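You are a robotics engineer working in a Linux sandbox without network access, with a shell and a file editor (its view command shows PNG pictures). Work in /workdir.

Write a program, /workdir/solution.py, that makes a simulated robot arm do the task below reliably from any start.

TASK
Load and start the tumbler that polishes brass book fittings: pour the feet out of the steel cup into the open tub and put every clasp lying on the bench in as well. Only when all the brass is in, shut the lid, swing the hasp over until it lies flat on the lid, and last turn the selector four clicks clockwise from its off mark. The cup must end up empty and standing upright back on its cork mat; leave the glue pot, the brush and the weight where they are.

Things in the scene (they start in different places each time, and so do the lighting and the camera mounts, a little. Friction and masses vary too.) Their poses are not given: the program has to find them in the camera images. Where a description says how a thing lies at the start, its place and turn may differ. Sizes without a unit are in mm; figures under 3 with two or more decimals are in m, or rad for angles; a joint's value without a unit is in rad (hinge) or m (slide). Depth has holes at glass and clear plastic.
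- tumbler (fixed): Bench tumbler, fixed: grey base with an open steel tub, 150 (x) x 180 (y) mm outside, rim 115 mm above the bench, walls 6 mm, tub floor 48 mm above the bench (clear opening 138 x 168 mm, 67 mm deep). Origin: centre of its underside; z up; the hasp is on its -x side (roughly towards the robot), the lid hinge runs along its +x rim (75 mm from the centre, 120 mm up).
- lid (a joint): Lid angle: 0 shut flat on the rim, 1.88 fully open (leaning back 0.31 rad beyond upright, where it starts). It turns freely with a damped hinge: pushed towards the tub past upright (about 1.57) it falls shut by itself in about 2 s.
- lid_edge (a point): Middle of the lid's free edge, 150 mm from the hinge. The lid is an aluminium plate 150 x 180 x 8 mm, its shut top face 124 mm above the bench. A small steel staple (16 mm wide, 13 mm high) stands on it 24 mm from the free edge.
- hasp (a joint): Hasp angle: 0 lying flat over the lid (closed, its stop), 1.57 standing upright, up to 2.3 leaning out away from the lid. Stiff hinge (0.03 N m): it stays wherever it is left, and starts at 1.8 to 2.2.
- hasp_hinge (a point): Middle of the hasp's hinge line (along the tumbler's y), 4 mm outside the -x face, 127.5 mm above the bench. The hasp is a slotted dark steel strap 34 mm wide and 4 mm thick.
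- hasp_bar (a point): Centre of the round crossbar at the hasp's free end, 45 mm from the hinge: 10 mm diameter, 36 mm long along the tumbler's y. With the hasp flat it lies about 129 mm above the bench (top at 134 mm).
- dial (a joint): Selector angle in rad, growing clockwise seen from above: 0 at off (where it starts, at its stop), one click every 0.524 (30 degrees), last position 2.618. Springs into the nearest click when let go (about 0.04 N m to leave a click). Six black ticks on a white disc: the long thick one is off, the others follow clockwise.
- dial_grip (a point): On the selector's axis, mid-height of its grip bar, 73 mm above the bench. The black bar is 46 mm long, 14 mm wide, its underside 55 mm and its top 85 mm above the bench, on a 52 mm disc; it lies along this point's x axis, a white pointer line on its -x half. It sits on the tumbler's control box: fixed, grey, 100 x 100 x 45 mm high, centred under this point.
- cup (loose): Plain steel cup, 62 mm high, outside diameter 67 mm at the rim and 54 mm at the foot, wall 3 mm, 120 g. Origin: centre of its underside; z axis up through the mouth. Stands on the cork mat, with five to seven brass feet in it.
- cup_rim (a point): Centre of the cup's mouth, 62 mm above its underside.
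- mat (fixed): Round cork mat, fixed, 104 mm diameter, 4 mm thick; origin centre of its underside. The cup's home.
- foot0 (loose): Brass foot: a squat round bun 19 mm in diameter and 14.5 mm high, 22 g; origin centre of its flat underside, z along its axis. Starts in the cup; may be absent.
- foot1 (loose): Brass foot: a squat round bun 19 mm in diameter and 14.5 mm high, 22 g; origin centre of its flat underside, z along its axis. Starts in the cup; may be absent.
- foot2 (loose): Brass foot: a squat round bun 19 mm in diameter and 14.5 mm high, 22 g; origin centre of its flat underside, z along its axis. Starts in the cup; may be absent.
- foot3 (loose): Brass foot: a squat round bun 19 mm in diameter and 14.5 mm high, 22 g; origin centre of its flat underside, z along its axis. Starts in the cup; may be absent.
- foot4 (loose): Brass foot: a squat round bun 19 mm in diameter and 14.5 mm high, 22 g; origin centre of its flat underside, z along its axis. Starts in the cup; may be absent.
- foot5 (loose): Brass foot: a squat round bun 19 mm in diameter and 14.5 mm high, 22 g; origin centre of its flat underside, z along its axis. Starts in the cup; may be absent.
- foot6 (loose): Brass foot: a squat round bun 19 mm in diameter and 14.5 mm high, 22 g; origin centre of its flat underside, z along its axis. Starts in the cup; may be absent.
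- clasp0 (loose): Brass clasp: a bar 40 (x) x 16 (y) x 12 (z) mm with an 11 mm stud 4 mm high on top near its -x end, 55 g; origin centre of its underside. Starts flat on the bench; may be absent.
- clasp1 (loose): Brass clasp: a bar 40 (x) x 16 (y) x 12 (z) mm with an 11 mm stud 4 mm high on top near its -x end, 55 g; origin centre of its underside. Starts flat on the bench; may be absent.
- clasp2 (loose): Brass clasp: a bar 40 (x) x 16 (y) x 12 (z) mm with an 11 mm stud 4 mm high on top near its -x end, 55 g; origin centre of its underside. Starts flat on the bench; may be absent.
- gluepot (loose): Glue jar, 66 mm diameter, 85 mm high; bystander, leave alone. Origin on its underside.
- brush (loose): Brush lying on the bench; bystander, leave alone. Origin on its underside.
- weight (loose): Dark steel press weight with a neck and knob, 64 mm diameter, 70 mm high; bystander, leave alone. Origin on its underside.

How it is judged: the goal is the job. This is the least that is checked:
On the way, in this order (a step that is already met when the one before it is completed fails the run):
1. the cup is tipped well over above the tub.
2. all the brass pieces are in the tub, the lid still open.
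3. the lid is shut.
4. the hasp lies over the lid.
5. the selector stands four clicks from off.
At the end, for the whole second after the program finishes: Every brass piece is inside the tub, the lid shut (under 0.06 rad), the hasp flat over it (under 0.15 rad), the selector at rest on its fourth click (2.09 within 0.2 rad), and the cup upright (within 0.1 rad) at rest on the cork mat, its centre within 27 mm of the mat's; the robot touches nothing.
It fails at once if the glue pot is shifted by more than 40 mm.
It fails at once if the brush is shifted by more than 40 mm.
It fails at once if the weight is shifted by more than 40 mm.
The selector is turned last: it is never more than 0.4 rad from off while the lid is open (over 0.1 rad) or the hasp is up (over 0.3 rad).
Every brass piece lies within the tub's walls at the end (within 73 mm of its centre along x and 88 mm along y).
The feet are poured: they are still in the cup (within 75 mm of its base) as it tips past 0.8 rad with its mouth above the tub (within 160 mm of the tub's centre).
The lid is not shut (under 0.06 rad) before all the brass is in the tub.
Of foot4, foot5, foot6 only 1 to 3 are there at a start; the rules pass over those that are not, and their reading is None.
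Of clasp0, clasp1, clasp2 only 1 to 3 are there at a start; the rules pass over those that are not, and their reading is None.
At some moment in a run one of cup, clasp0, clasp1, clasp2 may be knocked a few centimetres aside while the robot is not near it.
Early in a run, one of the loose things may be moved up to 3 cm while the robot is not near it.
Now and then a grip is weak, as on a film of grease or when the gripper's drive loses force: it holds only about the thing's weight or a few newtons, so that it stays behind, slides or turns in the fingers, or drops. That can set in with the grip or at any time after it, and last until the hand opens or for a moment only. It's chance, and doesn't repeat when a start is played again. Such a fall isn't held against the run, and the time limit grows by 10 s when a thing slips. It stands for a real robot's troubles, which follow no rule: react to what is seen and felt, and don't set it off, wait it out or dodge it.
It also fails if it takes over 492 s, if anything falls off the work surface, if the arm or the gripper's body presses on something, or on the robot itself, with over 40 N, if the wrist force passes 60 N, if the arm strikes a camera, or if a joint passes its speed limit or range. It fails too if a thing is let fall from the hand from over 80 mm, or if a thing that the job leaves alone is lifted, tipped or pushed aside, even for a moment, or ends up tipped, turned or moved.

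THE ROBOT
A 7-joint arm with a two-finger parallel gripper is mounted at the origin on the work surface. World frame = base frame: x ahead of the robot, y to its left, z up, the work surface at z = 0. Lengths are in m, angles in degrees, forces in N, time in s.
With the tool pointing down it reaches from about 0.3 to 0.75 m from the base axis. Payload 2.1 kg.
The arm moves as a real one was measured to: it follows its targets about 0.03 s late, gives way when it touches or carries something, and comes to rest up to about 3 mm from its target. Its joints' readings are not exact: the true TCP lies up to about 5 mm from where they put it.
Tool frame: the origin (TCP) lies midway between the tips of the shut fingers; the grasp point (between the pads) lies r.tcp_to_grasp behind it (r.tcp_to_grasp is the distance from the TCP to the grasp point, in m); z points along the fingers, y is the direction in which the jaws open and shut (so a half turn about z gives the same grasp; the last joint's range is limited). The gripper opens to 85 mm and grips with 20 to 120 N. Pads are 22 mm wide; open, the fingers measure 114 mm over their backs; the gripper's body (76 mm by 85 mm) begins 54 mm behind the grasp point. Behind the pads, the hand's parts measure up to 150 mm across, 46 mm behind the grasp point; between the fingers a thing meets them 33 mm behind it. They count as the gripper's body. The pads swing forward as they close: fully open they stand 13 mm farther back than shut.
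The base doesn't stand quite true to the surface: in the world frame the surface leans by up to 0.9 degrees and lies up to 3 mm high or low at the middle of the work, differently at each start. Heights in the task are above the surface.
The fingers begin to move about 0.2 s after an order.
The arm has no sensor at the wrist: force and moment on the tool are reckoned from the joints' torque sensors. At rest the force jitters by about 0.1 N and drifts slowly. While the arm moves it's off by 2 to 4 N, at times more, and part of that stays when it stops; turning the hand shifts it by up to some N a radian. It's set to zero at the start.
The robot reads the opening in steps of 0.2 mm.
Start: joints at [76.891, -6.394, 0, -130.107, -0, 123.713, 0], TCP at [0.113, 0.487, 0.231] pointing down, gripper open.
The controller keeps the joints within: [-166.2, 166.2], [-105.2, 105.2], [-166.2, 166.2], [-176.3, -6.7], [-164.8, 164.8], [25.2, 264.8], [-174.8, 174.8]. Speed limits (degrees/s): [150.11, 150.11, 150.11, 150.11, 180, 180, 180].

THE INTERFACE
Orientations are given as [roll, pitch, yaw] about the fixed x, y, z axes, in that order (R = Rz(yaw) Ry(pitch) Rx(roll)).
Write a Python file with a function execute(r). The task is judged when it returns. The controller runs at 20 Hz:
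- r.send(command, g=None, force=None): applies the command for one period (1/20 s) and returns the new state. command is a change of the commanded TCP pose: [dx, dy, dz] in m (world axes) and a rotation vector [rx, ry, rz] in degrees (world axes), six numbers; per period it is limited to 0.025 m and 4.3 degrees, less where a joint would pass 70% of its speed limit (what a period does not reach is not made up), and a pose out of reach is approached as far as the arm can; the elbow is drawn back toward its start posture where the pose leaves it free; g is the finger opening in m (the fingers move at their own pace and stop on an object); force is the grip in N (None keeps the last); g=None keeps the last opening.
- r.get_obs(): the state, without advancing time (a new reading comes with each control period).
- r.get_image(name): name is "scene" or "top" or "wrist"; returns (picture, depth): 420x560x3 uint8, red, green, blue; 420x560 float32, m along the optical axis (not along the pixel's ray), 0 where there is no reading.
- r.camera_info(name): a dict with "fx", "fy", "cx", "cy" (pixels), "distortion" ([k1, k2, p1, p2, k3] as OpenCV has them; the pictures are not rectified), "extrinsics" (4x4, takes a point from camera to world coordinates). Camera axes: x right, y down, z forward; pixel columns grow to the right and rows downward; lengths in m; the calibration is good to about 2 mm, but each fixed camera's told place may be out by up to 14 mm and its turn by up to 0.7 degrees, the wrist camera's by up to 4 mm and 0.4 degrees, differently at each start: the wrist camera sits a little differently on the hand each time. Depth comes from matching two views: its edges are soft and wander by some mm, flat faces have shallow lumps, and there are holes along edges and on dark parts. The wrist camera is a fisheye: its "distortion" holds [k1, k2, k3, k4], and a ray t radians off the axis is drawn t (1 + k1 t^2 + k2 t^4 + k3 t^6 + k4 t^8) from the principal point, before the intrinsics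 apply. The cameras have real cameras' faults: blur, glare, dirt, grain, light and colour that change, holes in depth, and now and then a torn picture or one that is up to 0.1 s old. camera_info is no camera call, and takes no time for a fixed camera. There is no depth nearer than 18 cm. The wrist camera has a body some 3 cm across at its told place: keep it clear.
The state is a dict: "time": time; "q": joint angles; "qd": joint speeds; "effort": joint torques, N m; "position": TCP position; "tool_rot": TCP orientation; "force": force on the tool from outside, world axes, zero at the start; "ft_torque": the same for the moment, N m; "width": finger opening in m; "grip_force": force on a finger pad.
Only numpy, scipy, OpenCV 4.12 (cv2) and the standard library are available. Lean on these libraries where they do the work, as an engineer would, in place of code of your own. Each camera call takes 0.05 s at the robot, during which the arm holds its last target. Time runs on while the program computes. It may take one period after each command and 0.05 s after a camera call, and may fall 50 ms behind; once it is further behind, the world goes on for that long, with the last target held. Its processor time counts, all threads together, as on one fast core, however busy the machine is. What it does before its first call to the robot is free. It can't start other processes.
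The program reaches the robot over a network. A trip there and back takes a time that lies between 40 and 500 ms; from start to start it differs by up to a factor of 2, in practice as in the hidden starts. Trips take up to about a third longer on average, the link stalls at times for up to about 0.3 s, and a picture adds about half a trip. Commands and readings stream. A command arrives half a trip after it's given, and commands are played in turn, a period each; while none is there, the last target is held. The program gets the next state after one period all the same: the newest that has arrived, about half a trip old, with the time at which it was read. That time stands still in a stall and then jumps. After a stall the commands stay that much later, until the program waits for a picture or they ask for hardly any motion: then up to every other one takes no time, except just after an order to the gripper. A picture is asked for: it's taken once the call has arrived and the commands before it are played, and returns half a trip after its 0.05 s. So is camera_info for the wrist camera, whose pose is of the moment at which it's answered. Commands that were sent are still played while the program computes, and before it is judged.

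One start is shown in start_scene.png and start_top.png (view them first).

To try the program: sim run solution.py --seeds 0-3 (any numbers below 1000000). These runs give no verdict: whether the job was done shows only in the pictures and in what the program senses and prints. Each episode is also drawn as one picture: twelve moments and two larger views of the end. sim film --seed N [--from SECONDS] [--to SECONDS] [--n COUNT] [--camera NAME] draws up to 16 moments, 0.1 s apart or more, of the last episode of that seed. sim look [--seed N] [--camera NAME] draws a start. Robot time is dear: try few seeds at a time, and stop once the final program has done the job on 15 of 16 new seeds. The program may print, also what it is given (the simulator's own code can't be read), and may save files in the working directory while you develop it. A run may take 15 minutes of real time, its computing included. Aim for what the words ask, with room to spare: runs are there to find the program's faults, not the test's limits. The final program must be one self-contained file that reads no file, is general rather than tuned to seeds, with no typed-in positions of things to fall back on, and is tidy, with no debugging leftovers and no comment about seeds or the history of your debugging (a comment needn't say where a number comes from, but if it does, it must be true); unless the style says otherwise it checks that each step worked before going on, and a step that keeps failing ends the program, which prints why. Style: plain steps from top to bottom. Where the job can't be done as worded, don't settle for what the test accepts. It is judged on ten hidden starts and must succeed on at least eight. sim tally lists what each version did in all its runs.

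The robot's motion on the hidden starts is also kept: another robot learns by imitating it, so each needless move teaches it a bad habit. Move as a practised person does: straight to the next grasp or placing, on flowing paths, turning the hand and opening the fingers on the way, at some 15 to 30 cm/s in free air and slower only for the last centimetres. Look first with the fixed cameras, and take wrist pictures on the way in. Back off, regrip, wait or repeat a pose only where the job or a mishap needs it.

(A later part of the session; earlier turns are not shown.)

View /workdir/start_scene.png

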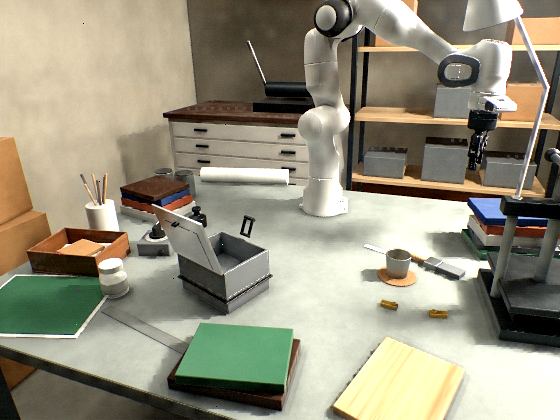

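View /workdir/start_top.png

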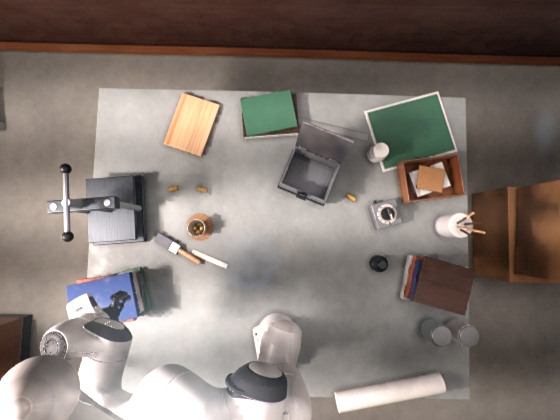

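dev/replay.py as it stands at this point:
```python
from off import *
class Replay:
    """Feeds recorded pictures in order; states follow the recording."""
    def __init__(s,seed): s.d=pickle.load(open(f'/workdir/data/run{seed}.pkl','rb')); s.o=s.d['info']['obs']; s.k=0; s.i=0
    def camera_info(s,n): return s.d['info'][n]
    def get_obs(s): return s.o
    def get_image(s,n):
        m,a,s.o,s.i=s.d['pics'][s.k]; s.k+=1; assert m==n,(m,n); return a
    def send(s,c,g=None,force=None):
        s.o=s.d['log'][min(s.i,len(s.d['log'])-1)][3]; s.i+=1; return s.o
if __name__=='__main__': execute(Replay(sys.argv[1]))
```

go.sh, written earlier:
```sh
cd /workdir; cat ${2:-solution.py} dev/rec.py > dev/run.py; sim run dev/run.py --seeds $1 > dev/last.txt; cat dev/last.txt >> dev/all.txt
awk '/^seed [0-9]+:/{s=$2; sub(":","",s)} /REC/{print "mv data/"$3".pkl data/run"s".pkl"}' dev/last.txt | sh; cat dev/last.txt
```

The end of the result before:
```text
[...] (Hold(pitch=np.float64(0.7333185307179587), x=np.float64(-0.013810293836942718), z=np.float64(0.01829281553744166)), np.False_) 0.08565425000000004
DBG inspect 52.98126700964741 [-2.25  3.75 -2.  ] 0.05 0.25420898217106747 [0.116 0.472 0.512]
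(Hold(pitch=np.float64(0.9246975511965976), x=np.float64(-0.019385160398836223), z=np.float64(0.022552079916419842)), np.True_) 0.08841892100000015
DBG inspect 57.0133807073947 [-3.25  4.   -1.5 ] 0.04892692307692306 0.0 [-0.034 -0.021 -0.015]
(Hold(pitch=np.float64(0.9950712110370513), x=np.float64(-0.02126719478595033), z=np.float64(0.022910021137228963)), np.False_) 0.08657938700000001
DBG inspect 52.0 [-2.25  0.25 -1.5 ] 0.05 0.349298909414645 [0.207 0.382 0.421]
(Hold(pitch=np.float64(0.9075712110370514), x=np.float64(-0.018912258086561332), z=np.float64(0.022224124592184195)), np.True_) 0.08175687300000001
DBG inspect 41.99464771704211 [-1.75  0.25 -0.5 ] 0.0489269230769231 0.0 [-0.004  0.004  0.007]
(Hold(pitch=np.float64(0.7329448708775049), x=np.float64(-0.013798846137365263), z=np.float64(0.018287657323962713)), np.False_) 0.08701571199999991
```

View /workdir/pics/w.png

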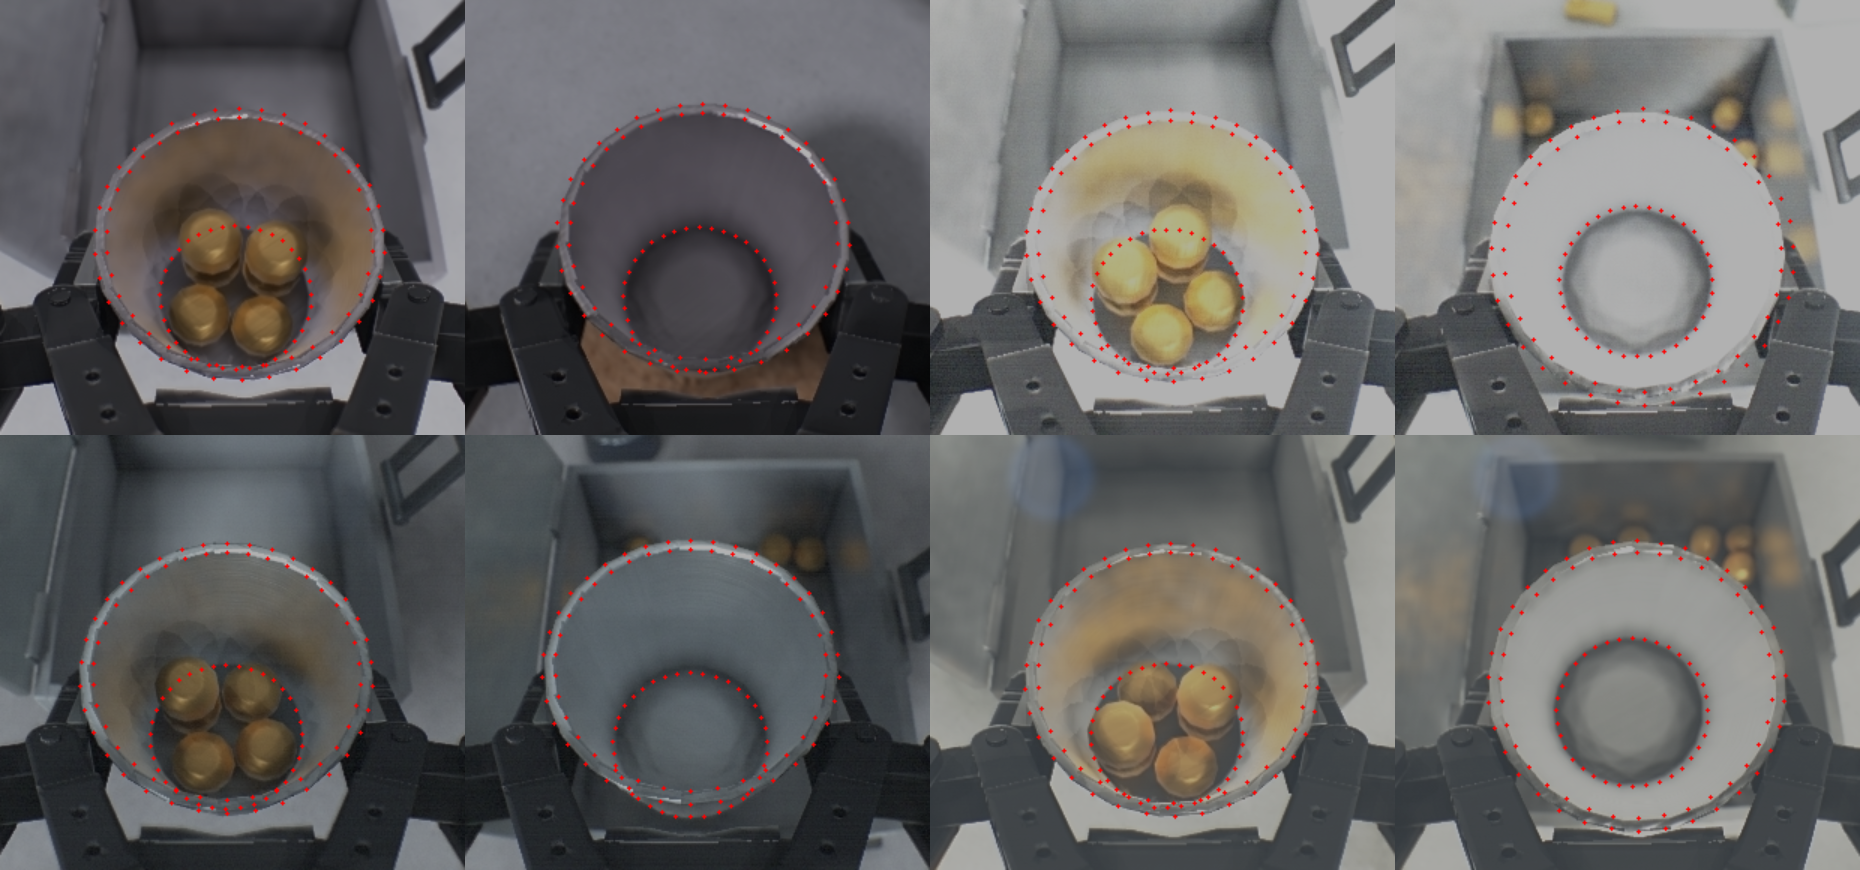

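```bash
cd /workdir; sh dev/go.sh 4-9 | grep -v -e 'choose 0/6' -e drawn -e turned -e printed
```

```text
seed 4: ran (52.43 s, 1.46 s of it while the program computed)
  peaks (forces smoothed over 0.04 s; joint_speed as a share of its limit): {'wrist_N': 14.59, 'joint_speed': 0.56}
    2.0 DBG choose 9/48 cost 13.3 gap 0.011 slack 0.36 haste 1.03
    2.0 DBG choose 1/6 cost 3.3 gap 0.045 slack 0.36 haste 1.00
    6.1 DBG cup [ 0.3805 -0.2051] [ 0.376  -0.2047] mat [ 0.3699 -0.2033]
    8.7 DBG width 0.060975 117.86842542118393
    11.3 DBG tumbler [ 0.5411  0.0567 -0.1179] [ 0.5422  0.0546 -0.1276]
    11.4 DBG inspect 52.0 [-3.25  1.25 -1.  ] 0.05 0.6241716768332821 [0.307  0.5558 0.6229]
    17.6 DBG inspect 50.016056848873646 [-3.25  1.25 -2.  ] 0.04785384615384613 0.0 [-0.0578 -0.029  -0.0257]
    17.6 DBG choose 0/9 cost 2.6 gap 0.025 slack 0.80 haste 1.00
    20.6 DBG choose 20/30 cost 8.0 gap 0.034 slack 0.83 haste 1.00
    20.6 DBG choose 4/6 cost 3.6 gap 0.029 slack 0.83 haste 1.00
    24.8 DBG brass [0.5385 0.3649 1.6518] [array([0.5539, 0.3529, 1.7087])]
    24.9 DBG choose 0/30 cost 2.8 gap 0.018 slack 1.05 haste 1.00
    27.9 DBG width 0.0144 51.305190324783325 [4.9237 4.7281 4.6582]
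    28.0 DBG choose 7/48 cost 3.4 gap 0.016 slack 0.83 haste 1.00
    32.2 DBG relook []
    32.2 DBG cup check [ 0.5679 -3.1621]
    36.7 DBG lid 6616 0.12376867234706879
    36.7 DBG tumbler [ 0.5449  0.0543 -0.113 ] [ 0.5411  0.0567 -0.1179]
    41.0 DBG hasp 0.12412770092487335 845 [0.0086 0.0099] 0
    41.0 DBG choose 0/12 cost 3.5 gap 0.033 slack 0.55 haste 1.00
    43.4 DBG selector [0.4363 0.3815 0.2331] [0.4426 0.3837 0.2618] -2.9007463399975935 -2.826329615820964
    45.3 DBG width 0.0135 30.805522799491882
    49.9 DBG selector [0.4368 0.3805 0.2286] [0.4363 0.3815 0.2331] 1.2895160156893422 -2.826329615820964
    50.8 DBG cup check [ 0.4513 -2.2499]
    50.8 Done.
    50.8 REC r382558
seed 5: ran (64.67 s, 1.42 s of it while the program computed)
  peaks (forces smoothed over 0.04 s; joint_speed as a share of its limit): {'wrist_N': 11.1, 'joint_speed': 0.56}
    2.9 DBG choose 8/48 cost 13.6 gap 0.011 slack 0.42 haste 1.04
    7.1 DBG cup [ 0.4029 -0.2094] [ 0.4052 -0.2191] mat [ 0.3931 -0.2006]
    9.9 DBG width 0.061649999999999996 118.25164236535784
    13.2 DBG tumbler [ 0.5366  0.1353 -0.0734] [ 0.5478  0.1293 -0.0558]
    13.4 DBG inspect 50.99732385852106 [-2.75  0.   -1.  ] 0.05 0.609784838301401 [0.3071 0.5376 0.5981]
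    20.0 DBG inspect 49.01338070739471 [-3.   0.  -1.5] 0.04785384615384616 0.0 [-0.0528 -0.0251 -0.0207]
    20.0 DBG choose 0/9 cost 2.9 gap 0.032 slack 0.88 haste 1.00
    23.3 DBG choose 0/30 cost 5.0 gap 0.032 slack 0.55 haste 1.00
    23.3 DBG choose 4/6 cost 3.6 gap 0.025 slack 0.58 haste 1.00
    27.9 DBG brass [0.5478 0.3732 1.4066] [array([0.5555, 0.3778, 1.3792])]
    27.9 DBG choose 0/30 cost 1.4 gap 0.036 slack 0.56 haste 1.00
    30.4 DBG width 0.0144 51.620580554008484 [ 3.9456 -4.0351  0.8597]
    30.4 DBG choose 31/54 cost 3.2 gap 0.016 slack 0.60 haste 1.00
    33.4 DBG choose 5/25 cost 10.1 gap 0.005 slack 0.86 haste 1.00
    33.4 DBG choose 4/6 cost 3.6 gap 0.035 slack 0.86 haste 1.00
    38.0 DBG brass [0.2726 0.5313 2.6183] []
    39.7 DBG relook []
    39.7 DBG cup check [ 0.4865 -7.0441]
    46.1 DBG lid 6557 0.12381410598754883
    46.1 DBG tumbler [ 0.5376  0.1388 -0.0679] [ 0.5366  0.1353 -0.0734]
    50.6 DBG hasp 0.12397744506597519 939 [0.0082 0.0099] 0
    50.6 DBG choose 6/12 cost 4.5 gap 0.063 slack 0.82 haste 1.00
    54.4 DBG selector [ 0.4099  0.3855 -0.4075] [ 0.4098  0.3935 -0.5236] 2.7512682551092524 2.7248195325023943
    56.7 DBG width 0.0135 28.459762036800385
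    61.5 DBG selector [ 0.4095  0.3865 -0.406 ] [ 0.4099  0.3855 -0.4075] -2.5049923780724264 2.7248195325023943
    63.1 DBG cup check [ 1.7862 -6.2285]
    63.1 Done.
    63.1 REC r382902
seed 6: ran (69.7 s, 1.68 s of it while the program computed)
  peaks (forces smoothed over 0.04 s; joint_speed as a share of its limit): {'wrist_N': 12.07, 'joint_speed': 0.56}
    2.1 DBG choose 9/48 cost 14.2 gap 0.011 slack 0.41 haste 1.03
    6.6 DBG cup [ 0.4785 -0.3329] [ 0.4872 -0.3393] mat [ 0.4883 -0.3381]
    9.2 DBG width 0.060975 117.91169623145834
    12.2 DBG tumbler [ 0.562   0.069  -0.2052] [ 0.5714  0.0631 -0.1932]
    12.2 DBG inspect 52.0 [-1.25  0.5  -1.5 ] 0.05 0.3352107639354521 [0.1757 0.4291 0.4706]
    18.5 DBG inspect 50.016056848873646 [-1.25  0.5  -2.  ] 0.04785384615384613 0.0 [-0.0428 -0.0254 -0.0173]
    18.5 DBG choose 0/9 cost 3.0 gap 0.037 slack 0.91 haste 1.00
    21.9 DBG choose 0/30 cost 4.2 gap 0.017 slack 0.92 haste 1.00
    21.9 DBG choose 1/6 cost 2.2 gap 0.024 slack 0.98 haste 1.18
    24.5 DBG brass [ 0.5315 -0.241   0.8342] [array([ 0.5337, -0.2394, -2.3995])]
    24.5 DBG choose 0/30 cost 1.4 gap 0.044 slack 0.98 haste 1.00
    26.8 DBG width 0.014175 51.083078384399414 [-4.6552 -5.507  -0.146 ]
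    26.8 DBG choose 31/54 cost 3.6 gap 0.016 slack 0.91 haste 1.00
    30.0 DBG choose 11/20 cost 7.7 gap 0.025 slack 0.91 haste 1.00
    32.1 DBG brass [ 0.5769  0.2142 -2.8086] [array([ 0.5807,  0.2175, -2.7732])]
    32.2 DBG choose 11/20 cost 5.6 gap 0.027 slack 1.08 haste 1.00
    34.3 DBG width 0.03735 50.064535334458924 [-0.0131 -6.8645  1.0037]
    34.3 DBG choose 31/54 cost 3.4 gap 0.016 slack 0.89 haste 1.00
    38.3 DBG relook []
    38.3 DBG cup check [15.0028 70.5546]
    38.3 The cup is off the middle of the mat.
    38.3 DBG choose 0/5 cost 4.2 gap 0.052 slack 0.89 haste 1.00
    41.1 DBG cup [ 0.5057 -0.2633] [ 0.5033 -0.2676] mat [ 0.4888 -0.3391]
    43.5 DBG width 0.062325 118.15994909042274
    43.5 DBG choose 0/9 cost 1.7 gap 0.056 slack 1.12 haste 1.00
    47.5 DBG cup [ 0.4894 -0.3415] [ 0.4888 -0.3391] mat [ 0.4918 -0.336 ]
    52.9 DBG lid 6684 0.12371610105037689
    52.9 DBG tumbler [ 0.566   0.0705 -0.2005] [ 0.562   0.069  -0.2052]
    57.2 DBG hasp 0.12401600927114487 960 [0.0084 0.0102] 0
    57.2 DBG choose 6/12 cost 4.8 gap 0.069 slack 0.89 haste 1.00
    60.9 DBG selector [ 0.5508  0.3833 -0.3196] [ 0.5546  0.3874 -0.2618] 2.8470042180288813 2.8925287318280617
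    62.8 DBG width 0.0135 29.12650465965271
    67.2 DBG selector [ 0.5571  0.3831 -0.3058] [ 0.5508  0.3833 -0.3196] -2.3946465613889814 2.8925287318280617
    68.2 DBG cup check [-2.0841 -8.3828]
    68.2 Done.
    68.2 REC r420119
seed 7: ran (60.13 s, 1.55 s of it while the program computed)
  peaks (forces smoothed over 0.04 s; joint_speed as a share of its limit): {'wrist_N': 8.54, 'joint_speed': 0.63}
    2.2 DBG choose 36/48 cost 12.7 gap 0.011 slack 0.39 haste 1.07
    4.8 DBG cup [0.5218 0.3554] [0.5245 0.3585] mat [0.5209 0.3552]
    7.4 DBG width 0.060524999999999995 117.25388285005465
    10.3 DBG tumbler [ 0.5403  0.0107 -0.4036] [ 0.5402  0.0101 -0.4014]
    10.4 DBG inspect 52.0 [-2.25  2.5  -1.5 ] 0.05 0.5289594168111303 [0.2578 0.5226 0.6104]
    17.1 DBG inspect 44.0 [-1.75  2.5  -0.5 ] 0.0489269230769231 0.0 [-0.0016  0.0063  0.0131]
    17.1 DBG choose 0/9 cost 2.9 gap 0.033 slack 0.87 haste 1.00
    20.3 DBG choose 5/30 cost 5.0 gap 0.037 slack 0.71 haste 1.33
    20.3 DBG choose 1/6 cost 2.4 gap 0.024 slack 0.74 haste 1.31
    23.1 DBG brass [0.6879 0.3247 2.7621] []
    23.2 DBG choose 5/25 cost 3.4 gap 0.024 slack 0.57 haste 1.00
    25.1 DBG brass [0.6312 0.1921 1.8313] [array([0.6331, 0.1897, 1.8086])]
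    25.1 DBG choose 5/25 cost 1.9 gap 0.021 slack 1.15 haste 1.00
    27.5 DBG width 0.014175 52.37106263637543 [-0.7468  0.5036  3.3858]
    27.5 DBG choose 49/54 cost 3.6 gap 0.016 slack 0.79 haste 1.00
    30.8 DBG choose 5/30 cost 4.9 gap 0.018 slack 0.79 haste 1.00
    30.8 DBG choose 1/6 cost 1.5 gap 0.037 slack 0.79 haste 1.00
    33.0 DBG brass [ 0.5223 -0.172   1.002 ] [array([ 0.4747, -0.2005,  0.9644])]
    33.1 DBG choose 5/25 cost 1.4 gap 0.028 slack 0.73 haste 1.00
    35.4 DBG width 0.0144 51.069746017456055 [-0.7557 -2.6067  0.3066]
    35.4 DBG choose 49/54 cost 3.3 gap 0.016 slack 0.72 haste 1.00
    39.7 DBG relook []
    39.7 DBG cup check [2.0089 3.8201]
    44.5 DBG lid 6596 0.12415061891078949
    44.5 DBG tumbler [ 0.5376  0.0043 -0.3982] [ 0.5403  0.0107 -0.4036]
    48.7 DBG hasp 0.12422721087932587 957 [0.0082 0.0099] 0
    48.7 DBG choose 6/12 cost 3.5 gap 0.066 slack 0.61 haste 1.00
    51.0 DBG selector [ 0.3926 -0.2866  0.0652] [ 0.3894 -0.2858  0.    ] -3.069100630889567 -3.11780978528122
    53.1 DBG width 0.0135 29.19847458600998
    57.6 DBG selector [ 0.3905 -0.286   0.0563] [ 0.3926 -0.2866  0.0652] 1.1279529106030053 -3.11780978528122
    58.6 DBG cup check [1.9989 5.4368]
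    58.6 Done.
    58.6 REC r354425
seed 8: ran (33.76 s, 1.06 s of it while the program computed)
  peaks (forces smoothed over 0.04 s; joint_speed as a share of its limit): {'wrist_N': 7.08, 'joint_speed': 0.63}
    2.1 DBG choose 11/48 cost 15.9 gap 0.011 slack 0.23 haste 1.07
    2.1 DBG choose 3/6 cost 3.8 gap 0.061 slack 0.42 haste 1.00
    6.7 DBG cup [ 0.347  -0.3579] [ 0.3526 -0.3634] mat [ 0.3387 -0.3626]
    9.3 DBG width 0.060975 117.74688173085451
    12.9 DBG tumbler [0.5481 0.08   0.5771] [0.5524 0.0698 0.5473]
    13.0 DBG inspect 52.0 [-1.25  2.25 -1.5 ] 0.05 0.5662407531943511 [0.2782 0.4704 0.4989]
    19.4 DBG inspect 50.99732385852106 [-1.25  2.25 -3.  ] 0.04678076923076922 0.0 [-0.0597 -0.0295 -0.0246]
    19.4 DBG choose 0/9 cost 3.5 gap 0.030 slack 0.77 haste 1.00
    23.3 DBG choose 0/30 cost 4.3 gap 0.018 slack 0.64 haste 1.00
    23.3 DBG choose 3/6 cost 2.5 gap 0.028 slack 0.76 haste 1.17
    26.5 DBG brass [ 0.554 -0.273 -2.75 ] [array([ 0.5533, -0.2725, -2.7368])]
    26.5 DBG choose 0/30 cost 1.4 gap 0.041 slack 0.73 haste 1.00
    28.8 DBG width 0.014175 51.44508361816406 [ 7.2951  5.6252 -1.3133]
    28.8 DBG choose 43/54 cost 4.0 gap 0.015 slack 0.74 haste 1.00
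    32.1 Stopped: no clear path
    32.1 REC r408890
seed 9: ran (53.73 s, 1.48 s of it while the program computed)
  peaks (forces smoothed over 0.04 s; joint_speed as a share of its limit): {'wrist_N': 9.39, 'joint_speed': 0.54}
    2.0 DBG choose 12/48 cost 14.3 gap 0.011 slack 0.38 haste 1.00
    6.6 DBG cup [ 0.5031 -0.3724] [ 0.5097 -0.37  ] mat [ 0.4985 -0.3717]
    9.2 DBG width 0.0612 117.95532253483543
    12.3 DBG tumbler [0.5126 0.071  0.1584] [0.5116 0.0721 0.1576]
    12.5 DBG inspect 52.0 [ 1.   -0.25 -1.5 ] 0.05 0.23492799055017946 [0.1672 0.3354 0.3989]
    18.6 DBG inspect 48.010704565915766 [-0.25 -0.25 -0.5 ] 0.05 0.0 [-0.0385 -0.0225 -0.0158]
    18.6 DBG choose 0/9 cost 3.2 gap 0.035 slack 0.96 haste 1.00
    22.1 DBG choose 0/30 cost 6.4 gap 0.008 slack 0.79 haste 1.00
    22.1 DBG choose 5/6 cost 6.2 gap 0.005 slack 0.81 haste 1.00
    27.1 DBG brass [0.6033 0.2635 1.4352] [array([0.5926, 0.2706, 1.3955])]
    27.2 DBG choose 0/30 cost 1.4 gap 0.037 slack 0.75 haste 1.00
    29.4 DBG width 0.0144 51.98855996131897 [-4.9387  0.9479 -2.8297]
    29.5 DBG choose 32/54 cost 3.6 gap 0.016 slack 0.68 haste 1.00
    33.8 DBG relook []
    33.8 DBG cup check [ 4.1666 -4.7915]
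    38.4 DBG lid 6528 0.12408050894737244
    38.4 DBG tumbler [0.5063 0.0699 0.1636] [0.5126 0.071  0.1584]
    42.6 DBG hasp 0.12362202256917953 967 [0.0081 0.0101] 0
    44.9 DBG selector [0.4304 0.3889 0.396 ] [0.4347 0.3898 0.2618] -2.7314562907191577 -2.6440706527275637
    46.9 DBG width 0.0135 30.50424635410309
    51.3 DBG selector [0.4329 0.3869 0.3884] [0.4304 0.3889 0.396 ] 1.4542749559735295 -2.6440706527275637
    52.2 DBG cup check [ 3.2201 -5.8982]
    52.2 Done.
    52.2 REC r400624
6 run
```

```bash
cd /workdir/dev; export OMP_NUM_THREADS=1 OPENBLAS_NUM_THREADS=1; cat > t.py <<'E'
from replay import *
old=Arm.choose
def ch(self,bench,plans,with_cup=True,load=None):
    try: return old(self,bench,plans,with_cup,load)
    except Failure:
        for p in plans:
            path=timed_path(self.pose,self.exit+p.legs)[::3]; q=predict_joints(self.joints(),path[None],.15)[0]; F=link_frames(q)
            c,r=self.spheres(F,p.opening); g=bench.distance(c)-r; i=np.unravel_index(g.argmin(),g.shape)
            print(p.legs[-1].pose,g.min().round(3),i[0],len(g),i[1],g[-1].min().round(3),abs(F[:,6,:3,3]-path[:,:3]).max().round(3),np.degrees(q.max(0))[3].round(),np.minimum(q-JOINT_LOW,JOINT_HIGH-q).min().round(2))
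        raise
Arm.choose=ch
execute(Replay(8))
E
python3 t.py | tail -32; cat > br.py <<'E'
from replay import *
import os
for s in sys.argv[1:]:
  r=Replay(s); arm=Arm(r); b=Bench(r,arm); print('seed',s)
  for k,(n,a,o,_) in enumerate(r.d['pics']):
    if n=='wrist': continue
    c=b.cameras[n=='scene']; view=View(*a,c.rays,c.placement); view.shift(b.tumbler[:2]-b.landmarks[n=='scene'])
    ok=b.brass_in([view])
    colour = warmth(view.rgb); xy=view.at_height(.007)
    small = cv2.resize(colour, None, fx=0.125, fy=0.125, interpolation=cv2.INTER_AREA)
    colour -= cv2.resize(ndimage.median_filter(small, 13), colour.shape[::-1])
    for p,h in warm_patches(view,b.mat):
      if any(apart(p.mean(0),q)<.001 for q in ok):
        m=apart(xy,p.mean(0))<.008; ring=(abs(apart(xy,p.mean(0))-.04)<.008)
        print('  ',k,n,p.mean(0),len(p),np.sqrt(12*np.linalg.eigvalsh(np.cov(p.T))),f'h {h:.3f} pk {colour[m].max():.2f} ring {np.percentile(colour[ring],90):.2f} {np.mean(view.higher_than(.008)[ring]):.2f}',np.median(view.rgb[m],0))
E
python3 br.py 0 1 2 3 4 5 6 7 8 9
```

```text
DBG choose 43/54 cost 4.0 gap 0.015 slack 0.74 haste 1.00
[ 0.678  0.246 -0.002  0.     0.    -1.594] -0.046 22 23 20 -0.046 0.0 -76.0 0.87
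[ 0.678  0.246  0.     0.    -0.25  -1.594] -0.013 23 24 20 -0.013 0.0 -60.0 0.7
[ 0.678  0.246  0.     0.     0.25  -1.594] -0.031 18 23 17 -0.03 0.0 -87.0 0.87
[ 0.678  0.246  0.002  0.    -0.5   -1.594] 0.015 0 24 18 0.056 0.014 2.0 -0.38
[ 0.678  0.246  0.002  0.     0.5   -1.594] -0.058 20 22 16 -0.057 0.0 -91.0 0.87
[ 0.678  0.246 -0.002  0.     0.     1.547] -0.046 32 33 20 -0.046 0.0 -75.0 0.87
[ 0.678  0.246  0.     0.    -0.25   1.547] -0.029 32 33 20 -0.029 0.0 -89.0 0.87
[0.678 0.246 0.    0.    0.25  1.547] -0.014 32 33 20 -0.014 0.0 -39.0 0.33
[ 0.678  0.246  0.002  0.    -0.5    1.547] -0.058 31 33 16 -0.057 0.0 -91.0 0.87
[0.678 0.246 0.002 0.    0.5   1.547] 0.015 0 33 18 0.049 0.067 -4.0 -0.28
[ 0.678  0.246 -0.002  0.     0.    -1.594] -0.046 22 23 20 -0.046 0.0 -76.0 0.87
[ 0.678  0.246  0.     0.    -0.25  -1.594] -0.013 23 24 20 -0.013 0.0 -60.0 0.7
[ 0.678  0.246  0.     0.     0.25  -1.594] -0.031 18 23 17 -0.03 0.0 -87.0 0.87
[ 0.678  0.246  0.002  0.    -0.5   -1.594] 0.015 0 24 18 0.056 0.014 2.0 -0.38
[ 0.678  0.246  0.002  0.     0.5   -1.594] -0.058 20 22 16 -0.057 0.0 -91.0 0.87
[ 0.678  0.246 -0.002  0.     0.     1.547] -0.046 32 33 20 -0.046 0.0 -75.0 0.87
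[ 0.678  0.246  0.     0.    -0.25   1.547] -0.029 32 33 20 -0.029 0.0 -89.0 0.87
[0.678 0.246 0.    0.    0.25  1.547] -0.014 32 33 20 -0.014 0.0 -39.0 0.33
[ 0.678  0.246  0.002  0.    -0.5    1.547] -0.058 31 33 16 -0.057 0.0 -91.0 0.87
[0.678 0.246 0.002 0.    0.5   1.547] 0.015 0 33 18 0.049 0.067 -4.0 -0.28
[ 0.678  0.246 -0.002  0.     0.    -0.023] -0.046 26 27 20 -0.046 0.0 -76.0 0.87
[ 0.678  0.246  0.     0.    -0.25  -0.023] -0.025 26 27 16 -0.025 0.0 -97.0 0.87
[ 0.678  0.246  0.     0.     0.25  -0.023] -0.005 26 27 20 -0.005 0.02 -1.0 -0.33
[ 0.678  0.246  0.002  0.    -0.5   -0.023] -0.028 22 27 17 -0.013 0.0 -104.0 0.87
[ 0.678  0.246  0.002  0.     0.5   -0.023] -0.034 20 27 12 -0.023 0.312 1.0 -0.37
[ 0.678  0.246 -0.002  0.     0.     3.118] -0.046 38 39 20 -0.046 0.0 -74.0 0.35
[ 0.678  0.246  0.     0.    -0.25   3.118] -0.005 38 39 20 -0.005 0.011 -23.0 0.05
[0.678 0.246 0.    0.    0.25  3.118] -0.025 38 39 16 -0.025 0.0 -83.0 0.56
[ 0.678  0.246  0.002  0.    -0.5    3.118] -0.021 38 39 8 -0.021 0.266 -0.0 -0.34
[0.678 0.246 0.002 0.    0.5   3.118] -0.019 32 39 8 -0.008 0.0 -77.0 0.87
Stopped: no clear path
seed 0
   0 top [ 0.587 -0.262] 57 [0.021 0.039] h 0.009 pk 0.77 ring 0.01 0.01 [127.  92.  41.]
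   0 top [0.531 0.339] 57 [0.021 0.04 ] h 0.013 pk 0.56 ring 0.00 0.00 [181. 142.  86.]
   0 top [0.465 0.387] 53 [0.019 0.04 ] h 0.010 pk 0.41 ring 0.00 0.04 [216. 174. 121.]
   1 scene [ 0.582 -0.264] 80 [0.027 0.041] h 0.009 pk 1.16 ring 0.05 0.01 [90.5 58.5 12.5]
   1 scene [0.455 0.381] 88 [0.024 0.039] h 0.009 pk 1.00 ring 0.02 0.00 [169.5 123.5  47.5]
   1 scene [0.522 0.333] 108 [0.022 0.045] h 0.009 pk 0.99 ring 0.03 0.00 [139.  97.  29.]
seed 1
   0 top [0.489 0.182] 52 [0.021 0.037] h 0.008 pk 0.58 ring 0.00 0.02 [255. 214. 132.]
   1 scene [0.485 0.184] 79 [0.025 0.037] h 0.010 pk 0.91 ring 0.01 0.00 [125.  83.  32.]
seed 2
   0 top [0.625 0.367] 64 [0.023 0.042] h 0.010 pk 0.57 ring 0.02 0.04 [255. 240. 131.]
   1 scene [0.62  0.368] 132 [0.024 0.04 ] h 0.009 pk 1.05 ring -0.02 0.00 [160.5  99.   26.5]
seed 3
   0 top [ 0.565 -0.323] 47 [0.019 0.037] h 0.009 pk 0.83 ring 0.02 0.02 [119.5  82.   35.5]
   0 top [0.552 0.261] 47 [0.019 0.037] h 0.012 pk 0.63 ring 0.00 0.01 [238. 176. 104.]
   0 top [0.466 0.363] 51 [0.02  0.039] h 0.010 pk 0.67 ring 0.01 0.02 [249. 187. 101.]
   1 scene [ 0.567 -0.32 ] 64 [0.024 0.043] h 0.006 pk 1.24 ring 0.03 0.00 [78.5 43.   0. ]
   1 scene [0.466 0.361] 79 [0.02  0.042] h 0.009 pk 1.30 ring 0.01 0.00 [113.  66.  11.]
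   1 scene [0.551 0.26 ] 95 [0.024 0.039] h 0.009 pk 1.05 ring -0.00 0.00 [129.  80.  13.]
seed 4
   0 top [0.54  0.363] 45 [0.018 0.038] h 0.009 pk 0.59 ring -0.00 0.08 [254.  200.5 111.5]
   1 scene [0.528 0.358] 93 [0.024 0.036] h 0.009 pk 0.92 ring 0.00 0.01 [157.  108.   40.5]
seed 5
   1 scene [0.284 0.525] 32 [0.019 0.029] h 0.005 pk 0.35 ring 0.22 0.60 [59. 47. 30.]
   1 scene [0.559 0.367] 108 [0.024 0.036] h 0.009 pk 1.31 ring 0.03 0.00 [148.  101.5  22. ]
seed 6
   0 top [0.586 0.208] 42 [0.018 0.034] h 0.013 pk 0.68 ring 0.02 0.13 [164.  119.5  60. ]
   0 top [ 0.541 -0.247] 47 [0.018 0.038] h 0.009 pk 0.69 ring 0.02 0.01 [152.  109.   53.5]
   1 scene [ 0.538 -0.241] 45 [0.014 0.048] h 0.010 pk 1.07 ring 0.03 0.00 [90. 61. 13.]
   1 scene [0.581 0.212] 75 [0.015 0.046] h 0.011 pk 0.95 ring 0.02 0.00 [140.5  95.   38. ]
seed 7
   0 top [0.631 0.191] 45 [0.018 0.037] h 0.008 pk 0.66 ring -0.00 0.01 [207. 158.  84.]
   0 top [ 0.522 -0.173] 54 [0.021 0.038] h 0.006 pk 0.81 ring 0.01 0.03 [158. 113.  48.]
   1 scene [ 0.515 -0.174] 56 [0.018 0.046] h 0.008 pk 1.12 ring 0.03 0.16 [83. 53. 12.]
   1 scene [0.626 0.187] 113 [0.024 0.036] h 0.010 pk 0.78 ring 0.01 0.00 [130.  96.  44.]
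   1 scene [0.688 0.324] 274 [0.027 0.062] h 0.017 pk 0.30 ring 0.14 0.49 [255. 224. 169.]
seed 8
   0 top [0.682 0.236] 31 [0.02  0.025] h 0.010 pk 0.71 ring 0.01 0.35 [172. 128.  60.]
   0 top [ 0.558 -0.283] 51 [0.022 0.035] h 0.010 pk 0.82 ring 0.00 0.03 [178. 124.  51.]
   0 top [0.529 0.333] 47 [0.019 0.035] h 0.008 pk 0.82 ring 0.01 0.00 [166. 120.  54.]
   1 scene [ 0.559 -0.285] 43 [0.015 0.046] h 0.008 pk 1.09 ring 0.02 0.00 [141. 104.  43.]
   1 scene [0.529 0.331] 65 [0.014 0.044] h 0.009 pk 1.33 ring 0.01 0.00 [102.  66.  12.]
   1 scene [0.675 0.226] 106 [0.019 0.04 ] h 0.010 pk 1.32 ring 0.00 0.00 [167. 116.  36.]
seed 9
   0 top [0.602 0.265] 40 [0.017 0.037] h 0.007 pk 0.32 ring -0.00 0.07 [255. 255. 178.]
   1 scene [0.285 0.405] 35 [0.022 0.027] h 0.014 pk 0.54 ring 0.36 0.59 [108.  68.  35.]
   1 scene [0.598 0.273] 86 [0.021 0.035] h 0.011 pk 0.61 ring 0.01 0.00 [122.  87.  51.]
   7 scene [0.273 0.355] 114 [0.033 0.062] h 0.014 pk 0.39 ring 0.16 0.19 [134.  91.  60.]
   7 scene [0.286 0.407] 24 [0.018 0.025] h 0.017 pk 0.62 ring 0.34 0.55 [86.5 52.  23. ]
```

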